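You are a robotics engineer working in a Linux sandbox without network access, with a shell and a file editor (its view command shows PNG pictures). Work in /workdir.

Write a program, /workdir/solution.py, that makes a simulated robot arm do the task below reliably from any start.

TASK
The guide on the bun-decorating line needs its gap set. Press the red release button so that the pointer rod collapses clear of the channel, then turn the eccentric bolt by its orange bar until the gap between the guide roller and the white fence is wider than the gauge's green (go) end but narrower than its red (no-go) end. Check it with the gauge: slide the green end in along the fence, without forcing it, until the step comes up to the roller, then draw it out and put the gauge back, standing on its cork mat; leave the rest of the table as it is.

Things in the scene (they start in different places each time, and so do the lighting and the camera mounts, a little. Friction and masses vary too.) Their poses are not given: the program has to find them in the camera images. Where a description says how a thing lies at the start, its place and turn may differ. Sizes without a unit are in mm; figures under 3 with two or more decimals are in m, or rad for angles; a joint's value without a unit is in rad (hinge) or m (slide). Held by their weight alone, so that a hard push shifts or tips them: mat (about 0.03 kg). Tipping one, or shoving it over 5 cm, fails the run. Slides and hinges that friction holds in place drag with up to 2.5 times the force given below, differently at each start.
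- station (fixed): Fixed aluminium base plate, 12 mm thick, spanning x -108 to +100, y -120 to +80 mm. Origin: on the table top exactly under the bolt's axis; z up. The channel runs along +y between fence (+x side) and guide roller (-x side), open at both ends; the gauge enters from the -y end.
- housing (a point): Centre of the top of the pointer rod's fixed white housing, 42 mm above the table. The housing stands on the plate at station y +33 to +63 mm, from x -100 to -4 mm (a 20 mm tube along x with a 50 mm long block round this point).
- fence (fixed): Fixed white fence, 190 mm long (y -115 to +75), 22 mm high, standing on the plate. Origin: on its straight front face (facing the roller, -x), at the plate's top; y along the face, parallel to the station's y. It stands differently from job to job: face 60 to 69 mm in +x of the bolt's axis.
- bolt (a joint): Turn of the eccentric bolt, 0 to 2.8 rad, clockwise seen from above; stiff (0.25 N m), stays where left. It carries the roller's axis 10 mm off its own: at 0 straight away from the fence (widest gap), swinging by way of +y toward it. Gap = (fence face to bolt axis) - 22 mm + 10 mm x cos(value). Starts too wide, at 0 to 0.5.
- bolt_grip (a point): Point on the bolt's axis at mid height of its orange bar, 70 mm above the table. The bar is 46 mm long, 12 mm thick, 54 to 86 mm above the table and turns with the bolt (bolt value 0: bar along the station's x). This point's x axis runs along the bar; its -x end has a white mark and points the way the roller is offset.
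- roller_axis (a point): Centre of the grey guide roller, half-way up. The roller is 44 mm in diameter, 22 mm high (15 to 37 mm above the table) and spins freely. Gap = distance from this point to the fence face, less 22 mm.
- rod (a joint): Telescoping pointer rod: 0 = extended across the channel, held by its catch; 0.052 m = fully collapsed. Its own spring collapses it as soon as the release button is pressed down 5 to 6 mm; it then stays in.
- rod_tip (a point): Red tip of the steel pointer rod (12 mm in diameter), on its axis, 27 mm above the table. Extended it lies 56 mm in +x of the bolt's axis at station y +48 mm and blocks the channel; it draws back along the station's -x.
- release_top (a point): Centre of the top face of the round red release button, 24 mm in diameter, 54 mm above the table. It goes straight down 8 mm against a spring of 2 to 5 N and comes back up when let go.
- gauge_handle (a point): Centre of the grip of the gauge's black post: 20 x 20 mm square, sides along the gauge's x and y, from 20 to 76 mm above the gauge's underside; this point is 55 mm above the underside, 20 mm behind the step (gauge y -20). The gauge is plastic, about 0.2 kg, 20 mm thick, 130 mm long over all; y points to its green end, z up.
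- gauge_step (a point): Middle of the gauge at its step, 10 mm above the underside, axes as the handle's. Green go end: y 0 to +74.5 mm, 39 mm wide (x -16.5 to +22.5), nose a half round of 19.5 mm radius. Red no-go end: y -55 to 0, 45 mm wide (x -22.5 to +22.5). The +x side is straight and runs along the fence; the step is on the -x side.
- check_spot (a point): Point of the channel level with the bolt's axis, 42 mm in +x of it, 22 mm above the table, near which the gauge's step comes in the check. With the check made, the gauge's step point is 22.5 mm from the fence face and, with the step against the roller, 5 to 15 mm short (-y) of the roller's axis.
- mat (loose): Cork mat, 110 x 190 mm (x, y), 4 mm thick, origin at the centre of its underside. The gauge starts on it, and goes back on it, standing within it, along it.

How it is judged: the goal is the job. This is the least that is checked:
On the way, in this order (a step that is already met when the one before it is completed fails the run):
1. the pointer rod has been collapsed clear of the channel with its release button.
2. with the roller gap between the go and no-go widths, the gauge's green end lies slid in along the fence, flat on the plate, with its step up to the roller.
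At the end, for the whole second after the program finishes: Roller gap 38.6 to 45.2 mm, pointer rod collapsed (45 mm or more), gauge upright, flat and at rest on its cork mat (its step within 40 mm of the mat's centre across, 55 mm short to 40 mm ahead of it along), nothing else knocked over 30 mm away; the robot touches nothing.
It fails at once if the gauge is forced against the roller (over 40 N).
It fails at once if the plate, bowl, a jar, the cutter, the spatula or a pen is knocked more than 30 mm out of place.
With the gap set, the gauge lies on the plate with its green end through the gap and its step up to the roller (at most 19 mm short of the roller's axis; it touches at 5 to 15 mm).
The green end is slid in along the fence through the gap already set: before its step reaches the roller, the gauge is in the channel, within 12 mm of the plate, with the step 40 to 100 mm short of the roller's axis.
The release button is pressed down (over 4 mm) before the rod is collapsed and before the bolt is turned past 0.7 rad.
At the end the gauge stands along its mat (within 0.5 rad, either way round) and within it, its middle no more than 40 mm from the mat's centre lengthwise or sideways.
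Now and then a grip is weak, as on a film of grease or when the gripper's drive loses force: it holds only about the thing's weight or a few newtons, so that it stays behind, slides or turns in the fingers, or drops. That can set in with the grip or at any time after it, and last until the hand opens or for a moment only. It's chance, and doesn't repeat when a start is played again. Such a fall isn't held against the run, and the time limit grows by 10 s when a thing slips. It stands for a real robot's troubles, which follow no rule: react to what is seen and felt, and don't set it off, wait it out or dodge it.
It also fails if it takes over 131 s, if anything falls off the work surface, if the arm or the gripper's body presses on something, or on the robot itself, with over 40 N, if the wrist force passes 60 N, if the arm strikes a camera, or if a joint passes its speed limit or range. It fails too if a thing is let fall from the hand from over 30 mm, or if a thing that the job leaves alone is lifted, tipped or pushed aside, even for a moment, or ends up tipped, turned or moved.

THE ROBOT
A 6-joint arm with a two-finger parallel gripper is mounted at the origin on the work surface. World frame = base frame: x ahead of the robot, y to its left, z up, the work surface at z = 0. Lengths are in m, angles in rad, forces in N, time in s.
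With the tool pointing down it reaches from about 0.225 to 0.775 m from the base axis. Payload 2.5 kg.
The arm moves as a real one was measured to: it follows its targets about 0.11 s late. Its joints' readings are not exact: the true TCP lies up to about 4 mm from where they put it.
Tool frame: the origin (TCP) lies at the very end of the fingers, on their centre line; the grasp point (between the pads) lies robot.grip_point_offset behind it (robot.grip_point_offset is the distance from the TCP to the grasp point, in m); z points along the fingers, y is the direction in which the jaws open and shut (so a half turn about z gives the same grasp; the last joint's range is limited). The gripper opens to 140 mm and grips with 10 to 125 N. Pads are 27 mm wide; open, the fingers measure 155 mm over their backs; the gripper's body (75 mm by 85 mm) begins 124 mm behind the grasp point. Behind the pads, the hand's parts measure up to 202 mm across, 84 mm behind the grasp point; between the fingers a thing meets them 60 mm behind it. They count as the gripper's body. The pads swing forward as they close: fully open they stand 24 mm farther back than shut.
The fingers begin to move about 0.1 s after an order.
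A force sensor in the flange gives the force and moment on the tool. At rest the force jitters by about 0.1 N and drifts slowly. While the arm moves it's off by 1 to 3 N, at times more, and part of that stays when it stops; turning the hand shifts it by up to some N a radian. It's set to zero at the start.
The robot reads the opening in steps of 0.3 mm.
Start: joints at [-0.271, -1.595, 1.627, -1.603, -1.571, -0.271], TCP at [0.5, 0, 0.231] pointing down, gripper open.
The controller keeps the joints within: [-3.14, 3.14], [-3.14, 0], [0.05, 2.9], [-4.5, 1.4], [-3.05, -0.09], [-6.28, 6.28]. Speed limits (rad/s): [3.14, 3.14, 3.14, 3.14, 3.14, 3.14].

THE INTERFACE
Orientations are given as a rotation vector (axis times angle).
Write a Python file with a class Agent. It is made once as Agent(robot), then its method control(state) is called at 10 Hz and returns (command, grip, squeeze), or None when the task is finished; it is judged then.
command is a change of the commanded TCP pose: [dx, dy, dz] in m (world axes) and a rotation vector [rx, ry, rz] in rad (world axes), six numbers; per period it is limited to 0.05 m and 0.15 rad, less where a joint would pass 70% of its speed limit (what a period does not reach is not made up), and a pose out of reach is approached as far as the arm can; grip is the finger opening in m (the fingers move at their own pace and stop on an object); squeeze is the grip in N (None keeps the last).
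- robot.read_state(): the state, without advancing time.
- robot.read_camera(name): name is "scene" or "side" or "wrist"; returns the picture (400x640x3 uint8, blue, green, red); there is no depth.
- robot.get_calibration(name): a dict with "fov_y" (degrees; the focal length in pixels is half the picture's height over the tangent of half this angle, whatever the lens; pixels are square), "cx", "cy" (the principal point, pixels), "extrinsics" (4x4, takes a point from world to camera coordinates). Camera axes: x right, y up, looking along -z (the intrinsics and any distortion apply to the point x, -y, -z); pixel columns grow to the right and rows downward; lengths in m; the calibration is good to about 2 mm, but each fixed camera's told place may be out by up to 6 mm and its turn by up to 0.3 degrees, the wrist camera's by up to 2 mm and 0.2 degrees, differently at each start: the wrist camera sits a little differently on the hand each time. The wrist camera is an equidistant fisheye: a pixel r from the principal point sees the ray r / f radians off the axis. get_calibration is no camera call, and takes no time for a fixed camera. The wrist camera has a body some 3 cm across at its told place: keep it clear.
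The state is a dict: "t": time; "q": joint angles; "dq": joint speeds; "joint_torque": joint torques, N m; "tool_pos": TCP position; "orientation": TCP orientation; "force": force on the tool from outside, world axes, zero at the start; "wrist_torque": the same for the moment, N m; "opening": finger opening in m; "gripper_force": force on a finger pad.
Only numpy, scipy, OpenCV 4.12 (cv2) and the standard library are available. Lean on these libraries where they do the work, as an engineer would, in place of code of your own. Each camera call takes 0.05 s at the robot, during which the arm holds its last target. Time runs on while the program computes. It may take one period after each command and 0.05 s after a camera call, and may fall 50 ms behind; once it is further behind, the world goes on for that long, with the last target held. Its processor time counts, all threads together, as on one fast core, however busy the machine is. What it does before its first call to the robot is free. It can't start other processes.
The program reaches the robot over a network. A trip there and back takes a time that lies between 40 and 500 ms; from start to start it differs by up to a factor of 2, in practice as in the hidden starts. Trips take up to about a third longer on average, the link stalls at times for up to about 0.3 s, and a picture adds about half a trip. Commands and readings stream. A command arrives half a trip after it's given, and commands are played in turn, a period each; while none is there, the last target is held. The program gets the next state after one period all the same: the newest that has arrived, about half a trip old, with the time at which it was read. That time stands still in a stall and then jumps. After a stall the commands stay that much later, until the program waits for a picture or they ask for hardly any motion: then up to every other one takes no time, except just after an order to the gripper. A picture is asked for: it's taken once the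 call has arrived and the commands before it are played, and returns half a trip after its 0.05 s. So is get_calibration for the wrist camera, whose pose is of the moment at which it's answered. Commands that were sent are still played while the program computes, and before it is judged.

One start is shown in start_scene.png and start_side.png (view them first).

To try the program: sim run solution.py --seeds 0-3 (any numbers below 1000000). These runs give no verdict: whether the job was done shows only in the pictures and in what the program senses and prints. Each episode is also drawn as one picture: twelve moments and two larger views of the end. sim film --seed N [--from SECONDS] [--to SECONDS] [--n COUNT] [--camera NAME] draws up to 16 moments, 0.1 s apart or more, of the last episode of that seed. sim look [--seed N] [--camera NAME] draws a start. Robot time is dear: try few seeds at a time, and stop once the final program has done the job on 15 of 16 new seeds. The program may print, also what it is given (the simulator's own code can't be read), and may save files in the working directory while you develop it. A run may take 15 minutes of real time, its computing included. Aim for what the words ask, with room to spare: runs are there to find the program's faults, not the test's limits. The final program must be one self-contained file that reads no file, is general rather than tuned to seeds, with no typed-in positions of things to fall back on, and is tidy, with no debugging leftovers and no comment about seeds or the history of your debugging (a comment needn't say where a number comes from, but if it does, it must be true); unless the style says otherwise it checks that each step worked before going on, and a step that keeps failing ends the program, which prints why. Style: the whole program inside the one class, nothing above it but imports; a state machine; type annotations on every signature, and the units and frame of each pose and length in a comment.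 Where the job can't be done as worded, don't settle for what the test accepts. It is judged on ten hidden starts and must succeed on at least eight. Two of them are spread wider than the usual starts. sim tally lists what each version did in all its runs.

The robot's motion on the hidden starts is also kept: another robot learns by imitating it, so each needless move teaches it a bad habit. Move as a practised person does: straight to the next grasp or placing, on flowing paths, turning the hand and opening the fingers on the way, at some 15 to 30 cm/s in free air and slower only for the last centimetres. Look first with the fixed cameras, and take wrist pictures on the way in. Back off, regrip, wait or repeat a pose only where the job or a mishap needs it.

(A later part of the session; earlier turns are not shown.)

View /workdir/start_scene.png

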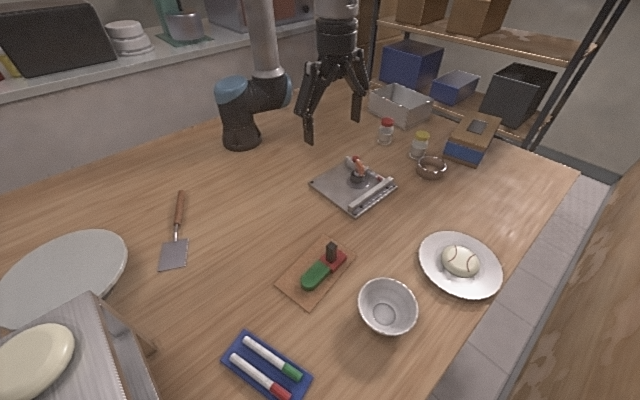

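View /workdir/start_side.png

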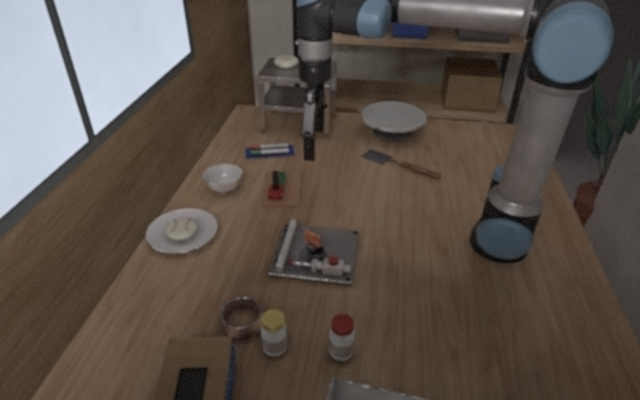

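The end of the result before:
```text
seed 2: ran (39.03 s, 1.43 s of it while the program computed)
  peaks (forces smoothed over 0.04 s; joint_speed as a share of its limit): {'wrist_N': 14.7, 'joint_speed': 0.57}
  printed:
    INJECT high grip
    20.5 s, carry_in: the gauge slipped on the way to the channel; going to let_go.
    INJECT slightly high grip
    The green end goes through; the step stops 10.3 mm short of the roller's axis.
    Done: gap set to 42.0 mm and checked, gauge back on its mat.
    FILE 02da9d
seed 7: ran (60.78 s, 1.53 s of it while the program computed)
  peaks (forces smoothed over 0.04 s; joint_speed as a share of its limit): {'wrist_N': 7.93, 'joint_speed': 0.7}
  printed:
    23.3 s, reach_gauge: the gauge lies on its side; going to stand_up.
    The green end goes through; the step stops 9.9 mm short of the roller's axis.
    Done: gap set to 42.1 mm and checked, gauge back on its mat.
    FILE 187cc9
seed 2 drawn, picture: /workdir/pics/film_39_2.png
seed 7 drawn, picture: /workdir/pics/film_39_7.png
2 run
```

```bash
cd /workdir; md5sum solution.py; sim run solution.py --seeds 100-103; sim run solution.py --seeds 104-107
```

```text
5cf1f59b1219be9a1daa0d6c5cf3e734  solution.py
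seed 100: ran (29.99 s, 0.76 s of it while the program computed)
  peaks (forces smoothed over 0.04 s; joint_speed as a share of its limit): {'wrist_N': 10.53, 'joint_speed': 0.55}
  printed:
    The green end goes through; the step stops 7.6 mm short of the roller's axis.
    Done: gap set to 42.3 mm and checked, gauge back on its mat.
seed 101: ran (34.55 s, 1.03 s of it while the program computed)
  peaks (forces smoothed over 0.04 s; joint_speed as a share of its limit): {'wrist_N': 12.64, 'joint_speed': 0.35}
  printed:
    The green end goes through; the step stops 11.4 mm short of the roller's axis.
    Done: gap set to 42.4 mm and checked, gauge back on its mat.
seed 102: ran (29.07 s, 0.77 s of it while the program computed)
  peaks (forces smoothed over 0.04 s; joint_speed as a share of its limit): {'wrist_N': 8.33, 'joint_speed': 0.49}
  printed:
    The green end goes through; the step stops 10.5 mm short of the roller's axis.
    Done: gap set to 42.2 mm and checked, gauge back on its mat.
seed 103: ran (31.15 s, 0.88 s of it while the program computed)
  peaks (forces smoothed over 0.04 s; joint_speed as a share of its limit): {'wrist_N': 10.46, 'joint_speed': 0.51}
  printed:
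    The green end goes through; the step stops 11.4 mm short of the roller's axis.
    Done: gap set to 42.0 mm and checked, gauge back on its mat.
seed 100 drawn, picture: /workdir/pics/film_43_100.png
seed 101 drawn, picture: /workdir/pics/film_43_101.png
seed 102 drawn, picture: /workdir/pics/film_43_102.png
seed 103 drawn, picture: /workdir/pics/film_43_103.png
4 run
seed 104: ran (32.78 s, 0.82 s of it while the program computed)
  peaks (forces smoothed over 0.04 s; joint_speed as a share of its limit): {'wrist_N': 14.62, 'joint_speed': 0.56}
  printed:
    The green end goes through; the step stops 10.7 mm short of the roller's axis.
    Done: gap set to 42.2 mm and checked, gauge back on its mat.
seed 105: ran (33.43 s, 0.72 s of it while the program computed)
  peaks (forces smoothed over 0.04 s; joint_speed as a share of its limit): {'wrist_N': 8.16, 'joint_speed': 0.31}
  printed:
    The green end goes through; the step stops 10.3 mm short of the roller's axis.
    Done: gap set to 42.1 mm and checked, gauge back on its mat.
seed 106: ran (32.72 s, 0.78 s of it while the program computed)
  peaks (forces smoothed over 0.04 s; joint_speed as a share of its limit): {'wrist_N': 22.91, 'joint_speed': 0.57}
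  printed:
    The green end goes through; the step stops 11.1 mm short of the roller's axis.
    Done: gap set to 42.0 mm and checked, gauge back on its mat.
seed 107: ran (30.82 s, 0.67 s of it while the program computed)
  peaks (forces smoothed over 0.04 s; joint_speed as a share of its limit): {'wrist_N': 12.61, 'joint_speed': 0.56}
  printed:
    The green end goes through; the step stops 8.8 mm short of the roller's axis.
    Done: gap set to 42.5 mm and checked, gauge back on its mat.
seed 104 drawn, picture: /workdir/pics/film_47_104.png
seed 105 drawn, picture: /workdir/pics/film_47_105.png
seed 106 drawn, picture: /workdir/pics/film_47_106.png
seed 107 drawn, picture: /workdir/pics/film_47_107.png
4 run
```

View /workdir/pics/film_43_101.png

```bash
cd /workdir; sim film --seed 100 --from 17 --to 25 --n 12 --camera wrist; sim film --seed 106 --from 4 --to 31 --n 16 --camera side
```

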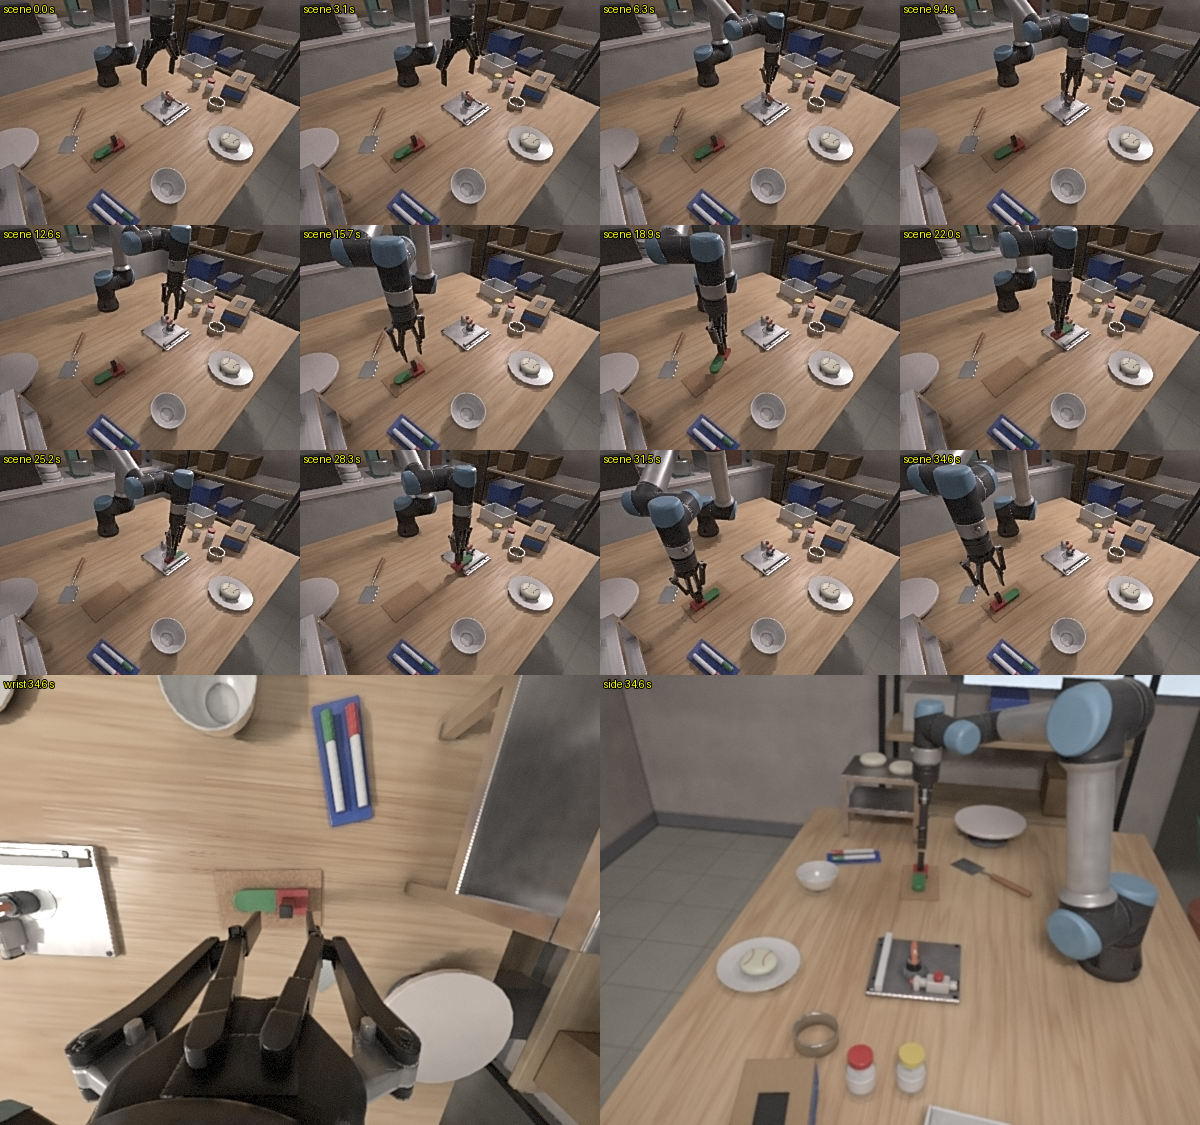

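```text
picture: /workdir/pics/part_3_100.png
picture: /workdir/pics/part_4_106.png
```

View /workdir/pics/part_3_100.png

View /workdir/pics/part_4_106.png

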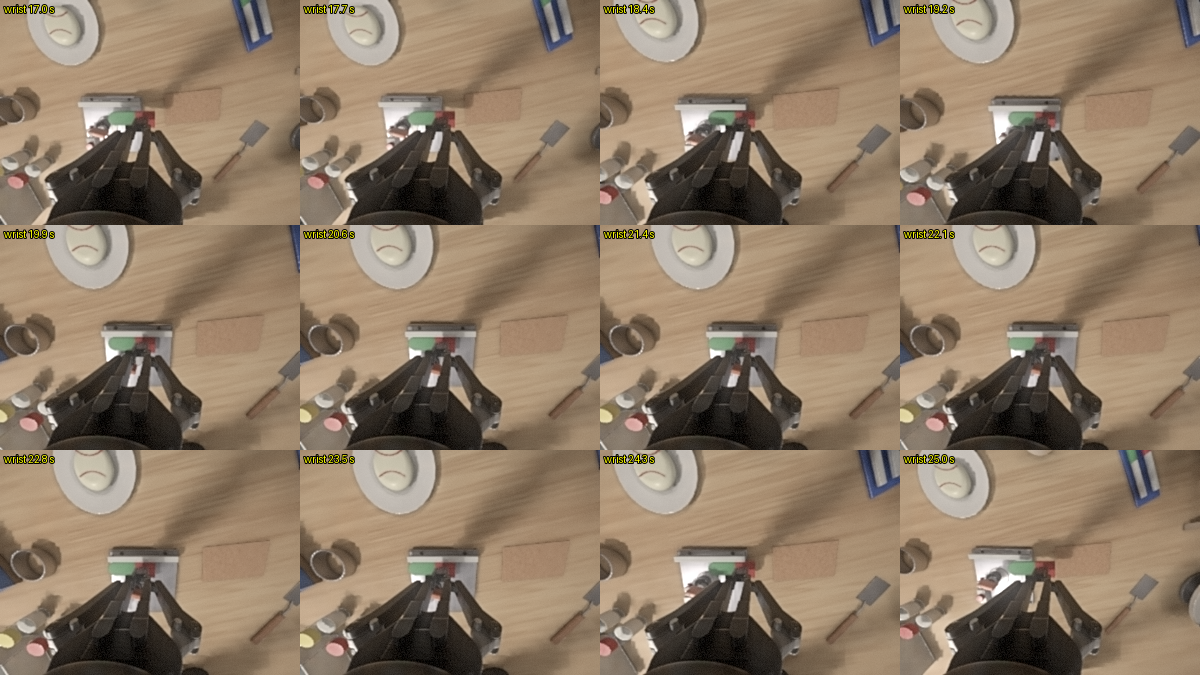

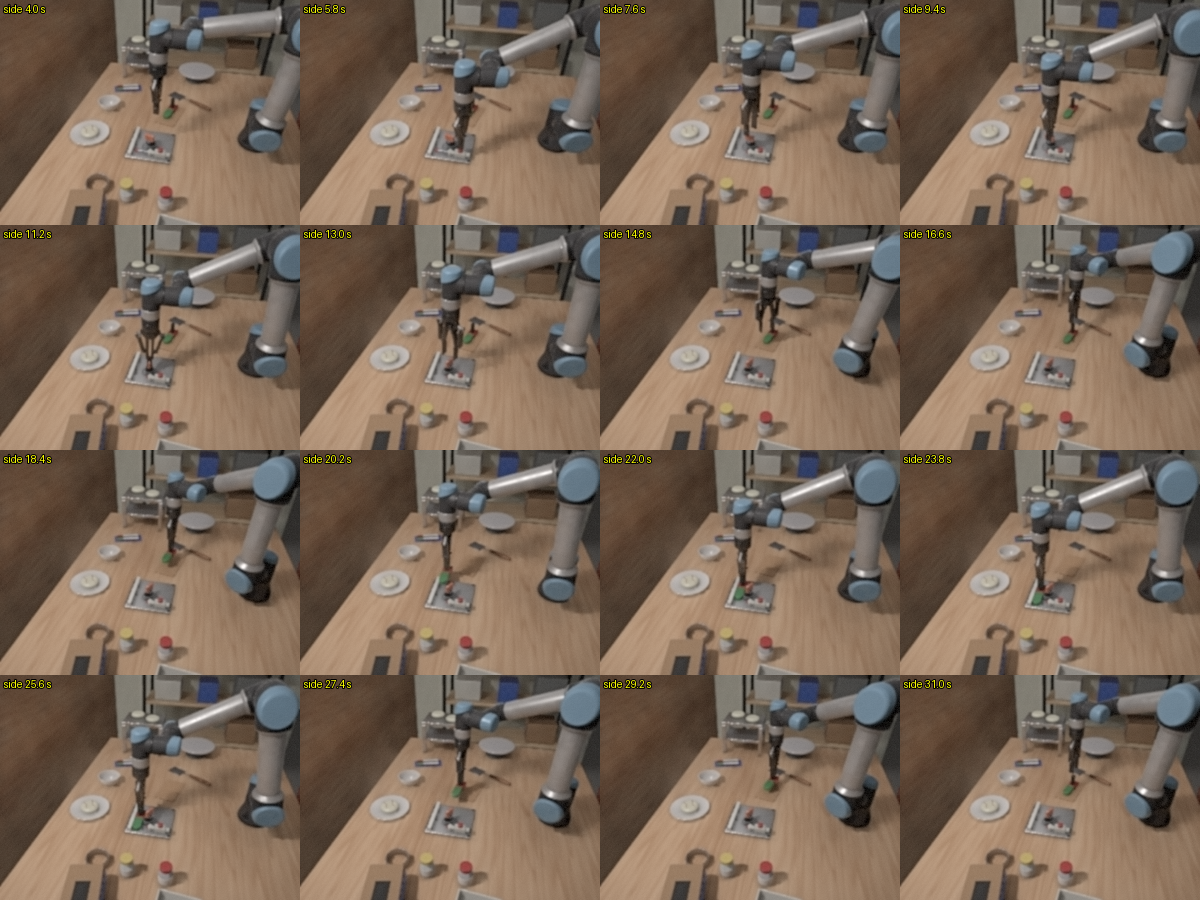

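```bash
cd /workdir && md5sum solution.py && awk 'length>120' solution.py; sim run solution.py --seeds 108-111 2>&1 | tail -80
```

```text
5cf1f59b1219be9a1daa0d6c5cf3e734  solution.py
seed 108: ran (40.53 s, 1.32 s of it while the program computed)
  peaks (forces smoothed over 0.04 s; joint_speed as a share of its limit): {'wrist_N': 12.18, 'joint_speed': 0.46}
  printed:
    18.6 s, carry_in: the gauge slipped on the way to the channel; going to let_go.
    The green end goes through; the step stops 11.0 mm short of the roller's axis.
    Done: gap set to 42.0 mm and checked, gauge back on its mat.
seed 109: ran (31.17 s, 0.71 s of it while the program computed)
  peaks (forces smoothed over 0.04 s; joint_speed as a share of its limit): {'wrist_N': 12.86, 'joint_speed': 0.56}
  printed:
    The green end goes through; the step stops 10.9 mm short of the roller's axis.
    Done: gap set to 42.1 mm and checked, gauge back on its mat.
seed 110: ran (37.69 s, 1.45 s of it while the program computed)
  peaks (forces smoothed over 0.04 s; joint_speed as a share of its limit): {'wrist_N': 15.56, 'joint_speed': 0.57}
  printed:
    17.1 s, carry_in: the gauge slipped on the way to the channel; going to let_go.
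    The green end goes through; the step stops 10.4 mm short of the roller's axis.
    Done: gap set to 42.3 mm and checked, gauge back on its mat.
seed 111: ran (34.23 s, 1.01 s of it while the program computed)
  peaks (forces smoothed over 0.04 s; joint_speed as a share of its limit): {'wrist_N': 15.2, 'joint_speed': 0.57}
  printed:
    The green end goes through; the step stops 10.3 mm short of the roller's axis.
    Done: gap set to 42.2 mm and checked, gauge back on its mat.
seed 108 drawn, picture: /workdir/pics/film_51_108.png
seed 109 drawn, picture: /workdir/pics/film_51_109.png
seed 110 drawn, picture: /workdir/pics/film_51_110.png
seed 111 drawn, picture: /workdir/pics/film_51_111.png
4 run
```

View /workdir/pics/film_51_108.png

View /workdir/pics/film_51_110.png

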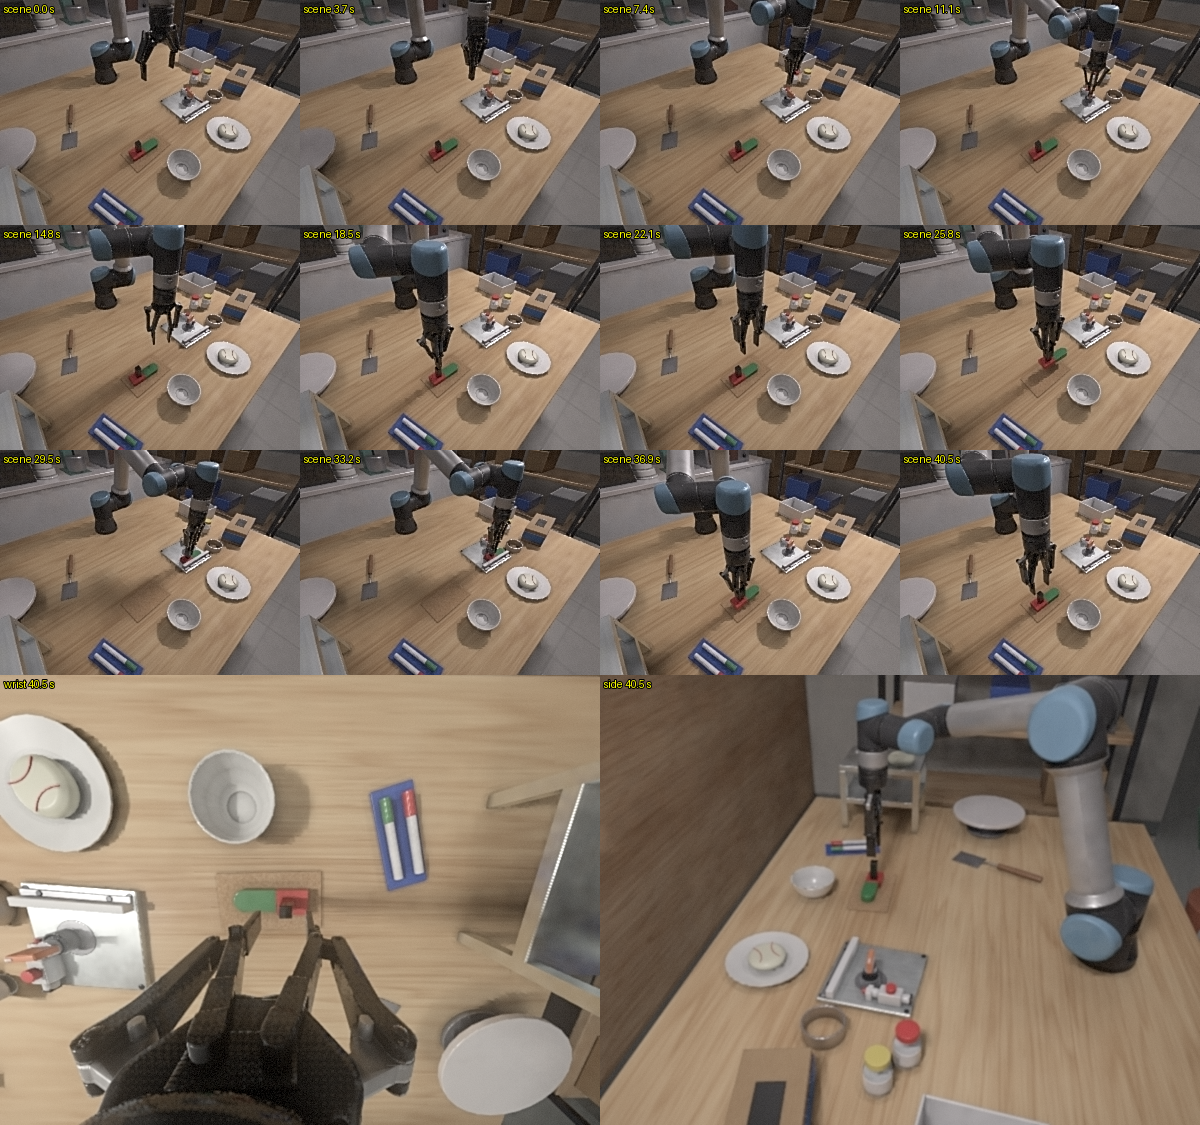

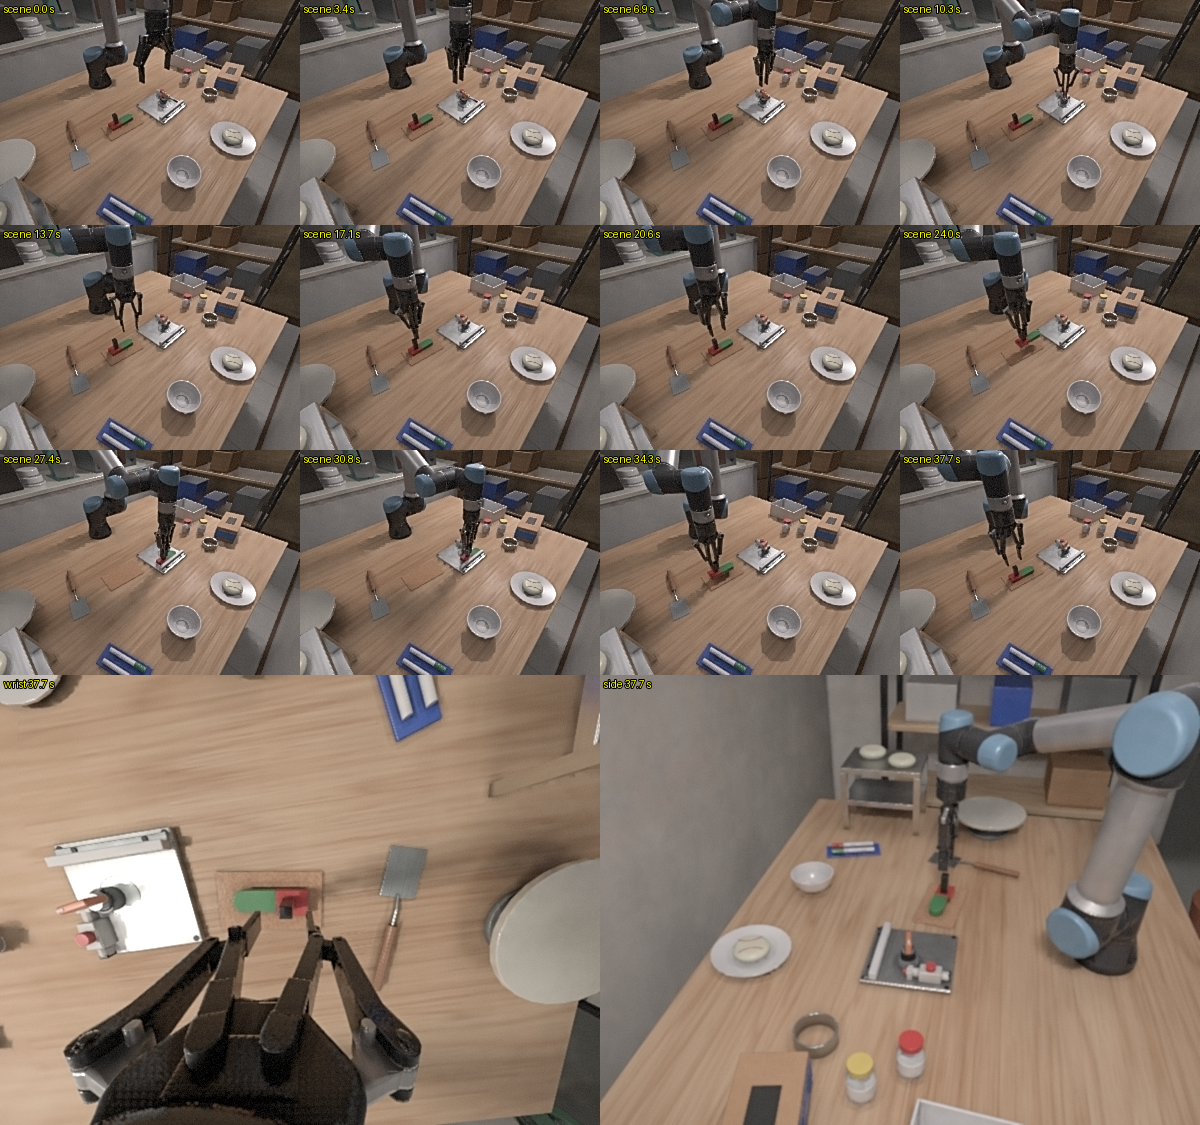

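```bash
cd /workdir && sim film --seed 108 --from 17.2 --to 20.2 --n 12 --camera wrist; sim film --seed 110 --from 15.7 --to 18.7 --n 12 --camera wrist; sim run solution.py --seeds 112-115 2>&1 | tail -80
```

```text
picture: /workdir/pics/part_5_108.png
picture: /workdir/pics/part_6_110.png
seed 112: ran (39.13 s, 1.2 s of it while the program computed)
  peaks (forces smoothed over 0.04 s; joint_speed as a share of its limit): {'wrist_N': 21.55, 'joint_speed': 0.57}
  printed:
    17.4 s, carry_in: the gauge slipped on the way to the channel; going to let_go.
    The green end goes through; the step stops 9.8 mm short of the roller's axis.
    Done: gap set to 42.0 mm and checked, gauge back on its mat.
seed 113: ran (33.78 s, 0.87 s of it while the program computed)
  peaks (forces smoothed over 0.04 s; joint_speed as a share of its limit): {'wrist_N': 16.8, 'joint_speed': 0.47}
  printed:
    The green end goes through; the step stops 10.6 mm short of the roller's axis.
    Done: gap set to 42.2 mm and checked, gauge back on its mat.
seed 114: ran (30.71 s, 0.83 s of it while the program computed)
  peaks (forces smoothed over 0.04 s; joint_speed as a share of its limit): {'wrist_N': 9.85, 'joint_speed': 0.4}
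  printed:
    The green end goes through; the step stops 11.0 mm short of the roller's axis.
    Done: gap set to 42.2 mm and checked, gauge back on its mat.
seed 115: ran (31.28 s, 0.71 s of it while the program computed)
  peaks (forces smoothed over 0.04 s; joint_speed as a share of its limit): {'wrist_N': 13.22, 'joint_speed': 0.36}
  printed:
    The green end goes through; the step stops 10.2 mm short of the roller's axis.
    Done: gap set to 42.1 mm and checked, gauge back on its mat.
seed 112 drawn, picture: /workdir/pics/film_55_112.png
seed 113 drawn, picture: /workdir/pics/film_55_113.png
seed 114 drawn, picture: /workdir/pics/film_55_114.png
seed 115 drawn, picture: /workdir/pics/film_55_115.png
4 run
```

View /workdir/pics/part_5_108.png

View /workdir/pics/part_6_110.png

View /workdir/pics/film_55_112.png

```bash
cd /workdir && sim tally | tail -40; grep -n "def _carry_in" -A55 solution.py
```

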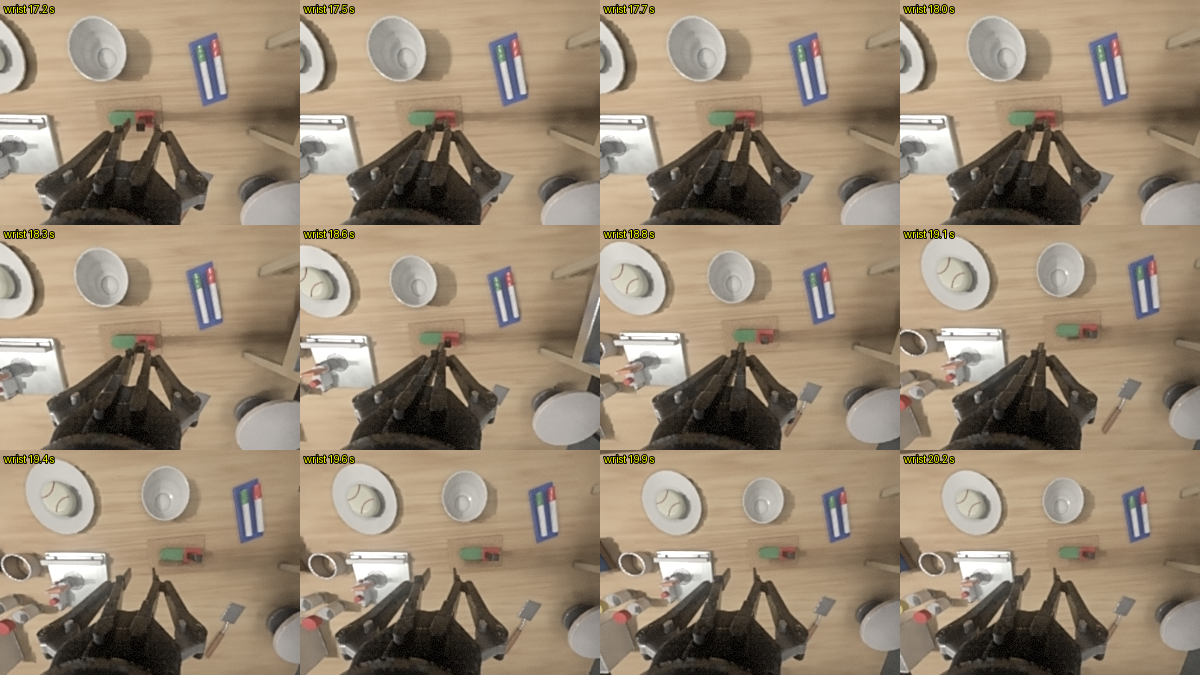

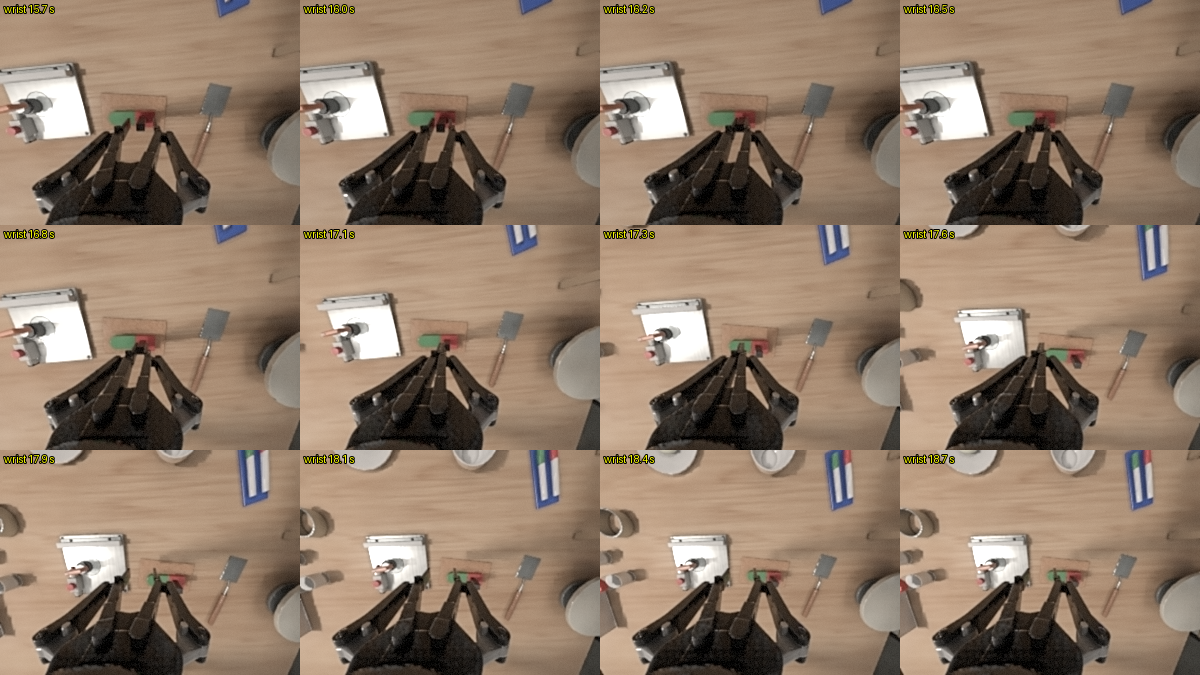

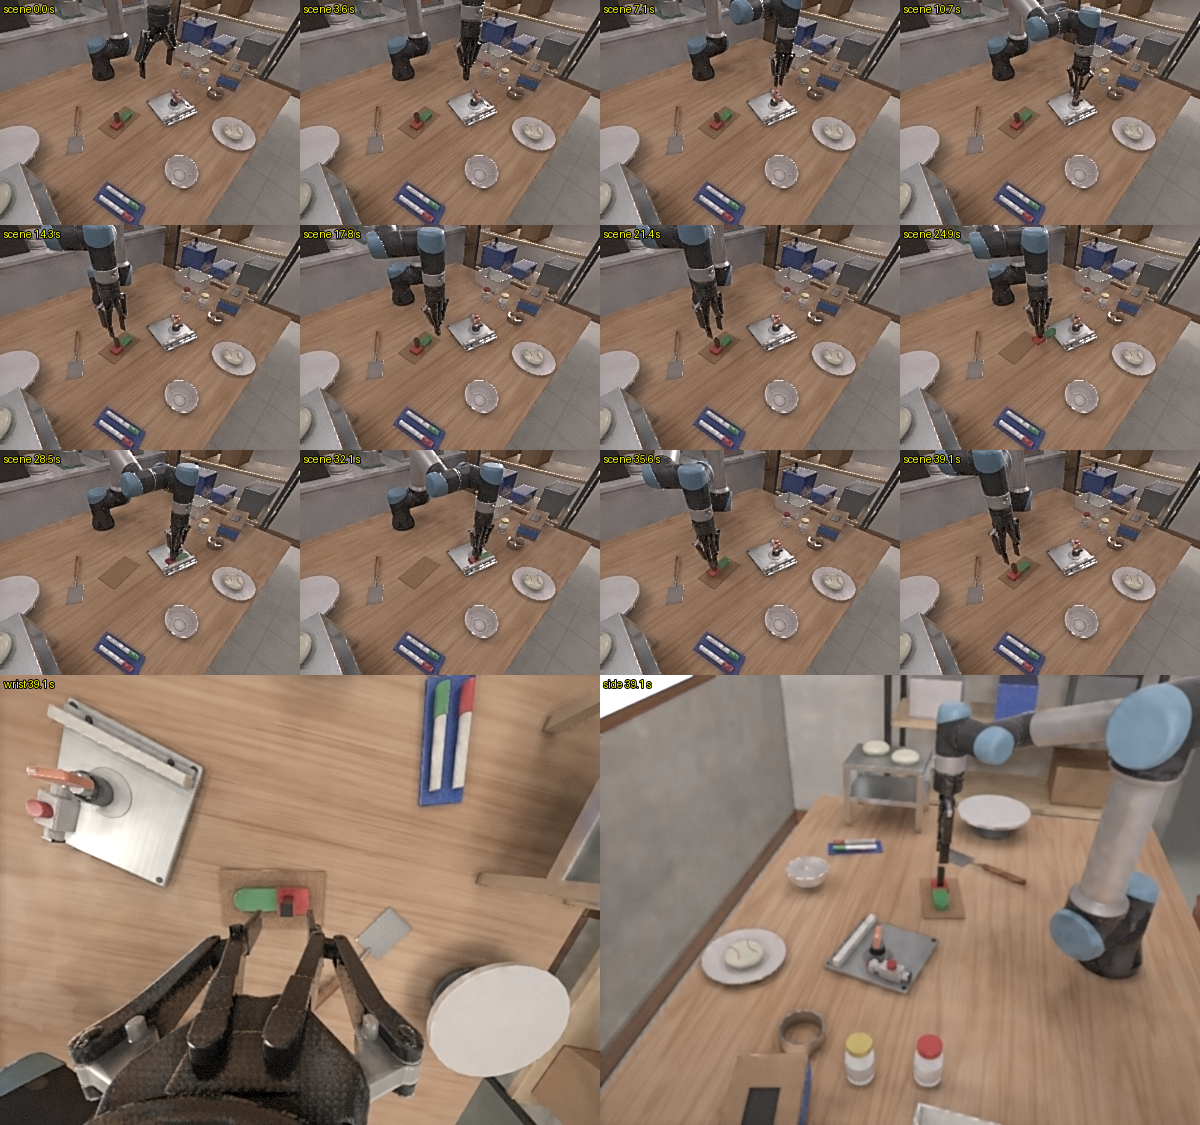

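```text
versions 1-1: 2 runs
version 2, probe.py: 12 runs, on seeds 0-11; peak wrist force 0 N, highest fall 0 mm, largest shift of a thing to be left alone 0 mm
version 3, probe2.py: 3 runs, on seeds 0-1,10; peak wrist force 2 N, highest fall 0 mm, largest shift of a thing to be left alone 0 mm
version 4, dev.py: 1 runs, on seeds 2; peak wrist force 25 N, highest fall 0 mm, largest shift of a thing to be left alone 0 mm
version 5, dev.py: 2 runs, on seeds 0,3; peak wrist force 0 N, highest fall 0 mm, largest shift of a thing to be left alone 0 mm
version 6, dev.py: 2 runs, on seeds 0,3; peak wrist force 14 N, highest fall 0 mm, largest shift of a thing to be left alone 0 mm
version 7, dev.py: 4 runs, on seeds 4-7; peak wrist force 12 N, highest fall 0 mm, largest shift of a thing to be left alone 0 mm
version 8, dev.py: 4 runs, on seeds 1-2,4-5; peak wrist force 66 N, highest fall 39 mm, largest shift of a thing to be left alone 1 mm
version 9, dev.py: 3 runs, on seeds 1,3,7; peak wrist force 15 N, highest fall 45 mm, largest shift of a thing to be left alone 17 mm
version 10, dev.py: 2 runs, on seeds 2,7; peak wrist force 10 N, highest fall 38 mm, largest shift of a thing to be left alone 0 mm
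version 11, dev.py: 2 runs, on seeds 2,7; peak wrist force 61 N, highest fall 1 mm, largest shift of a thing to be left alone 0 mm
version 12, dev.py: 2 runs, on seeds 2,7; peak wrist force 15 N, highest fall 2 mm, largest shift of a thing to be left alone 0 mm
version 13, solution.py as it stands: 16 runs, on seeds 100-115; peak wrist force 23 N, highest fall 0 mm, largest shift of a thing to be left alone 0 mm
232:    def _carry_in(self) -> Steps:
233-        """Carries the gauge to above the channel's mouth."""
234-        if not (yield from self._carry(self._in_channel(0.005, self.MOUTH, 0.0))):
235-            return self._retry("let_go", "the gauge slipped on the way to the channel")
236-        return "slide_in"
237-
238-    def _slide_in(self) -> Steps:
239-        """Lowers the gauge, slides it in until its step meets the roller, and looks where it stopped."""
240-        rest = self._load()
241-        past_step = self._gap() + self.ROLLER_RADIUS - 2 * self.HALF_WIDTH  # m, the roller's axis in the station's -x
242-        touch = np.sqrt(self.ROLLER_RADIUS ** 2 - past_step ** 2)  # m short of the roller's axis
243-        spots = ((0.004, 0.095, 0.001), (0.0006, 0.075, 0.0005),  # m, as for _in_channel
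244-                 (0.0006, touch + 0.004, 0.0005), (0.0006, 0.003, 0.0005))
245-        down, beside, near, end = (self._holding(self._in_channel(*spot)) for spot in spots)
246-        legs = [self.Leg(down, 0.12), self.Leg(beside, 0.05, 0.2),
247-                self.Leg(near, 0.05, 0.4), self.Leg(end, 0.0035, 0.3)]
248-        path, lowering = self._plan(legs), len(self._plan(legs[:1]))
249-        yield from self._follow(path[:lowering])
250-        yield from self._feel_along(path[lowering:], rest)
251-        view = yield from self._look()
252-        if not self._gripping() or not self._fit_held(view):
253-            return self._retry("let_go", "the gauge slipped in the channel")
254-        level = np.linalg.inv(self._in_channel(0, 0, 0))
255-        off, short, lift = self._apply(level, self.gauge[:3, 3]) * (-1, -1, 1)  # m, as for _in_channel
256-        if off > 0.003 or lift > 0.003:
257-            return self._retry("carry_in", "the gauge isn't flat on the plate along the fence")
258-        self.errand = "put_back"
259-        if not 0.0045 < short < 0.017:
260-            self.gap_error += -0.002 if short > touch else 0.002
261-            return self._retry("put_back", "the green end jams" if short > touch else "the red end goes through")
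262-        print(f"The green end goes through; the step stops {short * 1000:.1f} mm short of the roller's axis.")
263-        self.checked = True
264-        return "put_back"
265-
266-    def _put_back(self) -> Steps:
267-        """Stands the gauge in the middle of its mat, whichever way round is the nearer."""
268-        place = min((self._on_mat(self._hand_of(self.mat)[3] + turn) for turn in (0, np.pi)),
269-                    key=lambda pose: abs(self._hand_of(pose)[3] - self.hand[3]))
270-        if not (yield from self._carry(place)):
271-            return self._retry("let_go", "the gauge slipped on the way to the mat")
272-        down = self._holding(place) + (0, 0, 0.0005, 0, 0, 0)
273-        yield from self._glide(self.Leg(down + (0, 0, 0.004, 0, 0, 0), 0.18), self.Leg(down, 0.02, 0.3))
274-        yield from self._hold(2)
275-        yield from self._open()
276-        yield from self._glide(self.Leg(self._raised(place[2, 3] + self.HOVER_Z), 0.2))
277-        view = yield from self._look()
278-        self.gauge = place
279-        if not self._fit_gauge(view, 10, (0.05, 0.05, 0.1)) or self.gauge[2, 2] < 0.99:
280-            return self._retry("find_gauge", "the gauge isn't standing where it was put")
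281-        self._find_mat(view)
282-        on_mat = np.linalg.inv(self.mat) @ self.gauge @ self._pose((0, self.MIDDLE_Y, 0))
283-        if np.abs(on_mat[:2, 3]).max() > 0.018 or abs(on_mat[0, 1]) > 0.2:
284-            return self._retry("grasp", "the gauge isn't in the middle of its mat")
285-        if self.checked:
286-            return "done"
287-        self.errand = "carry_in"
```

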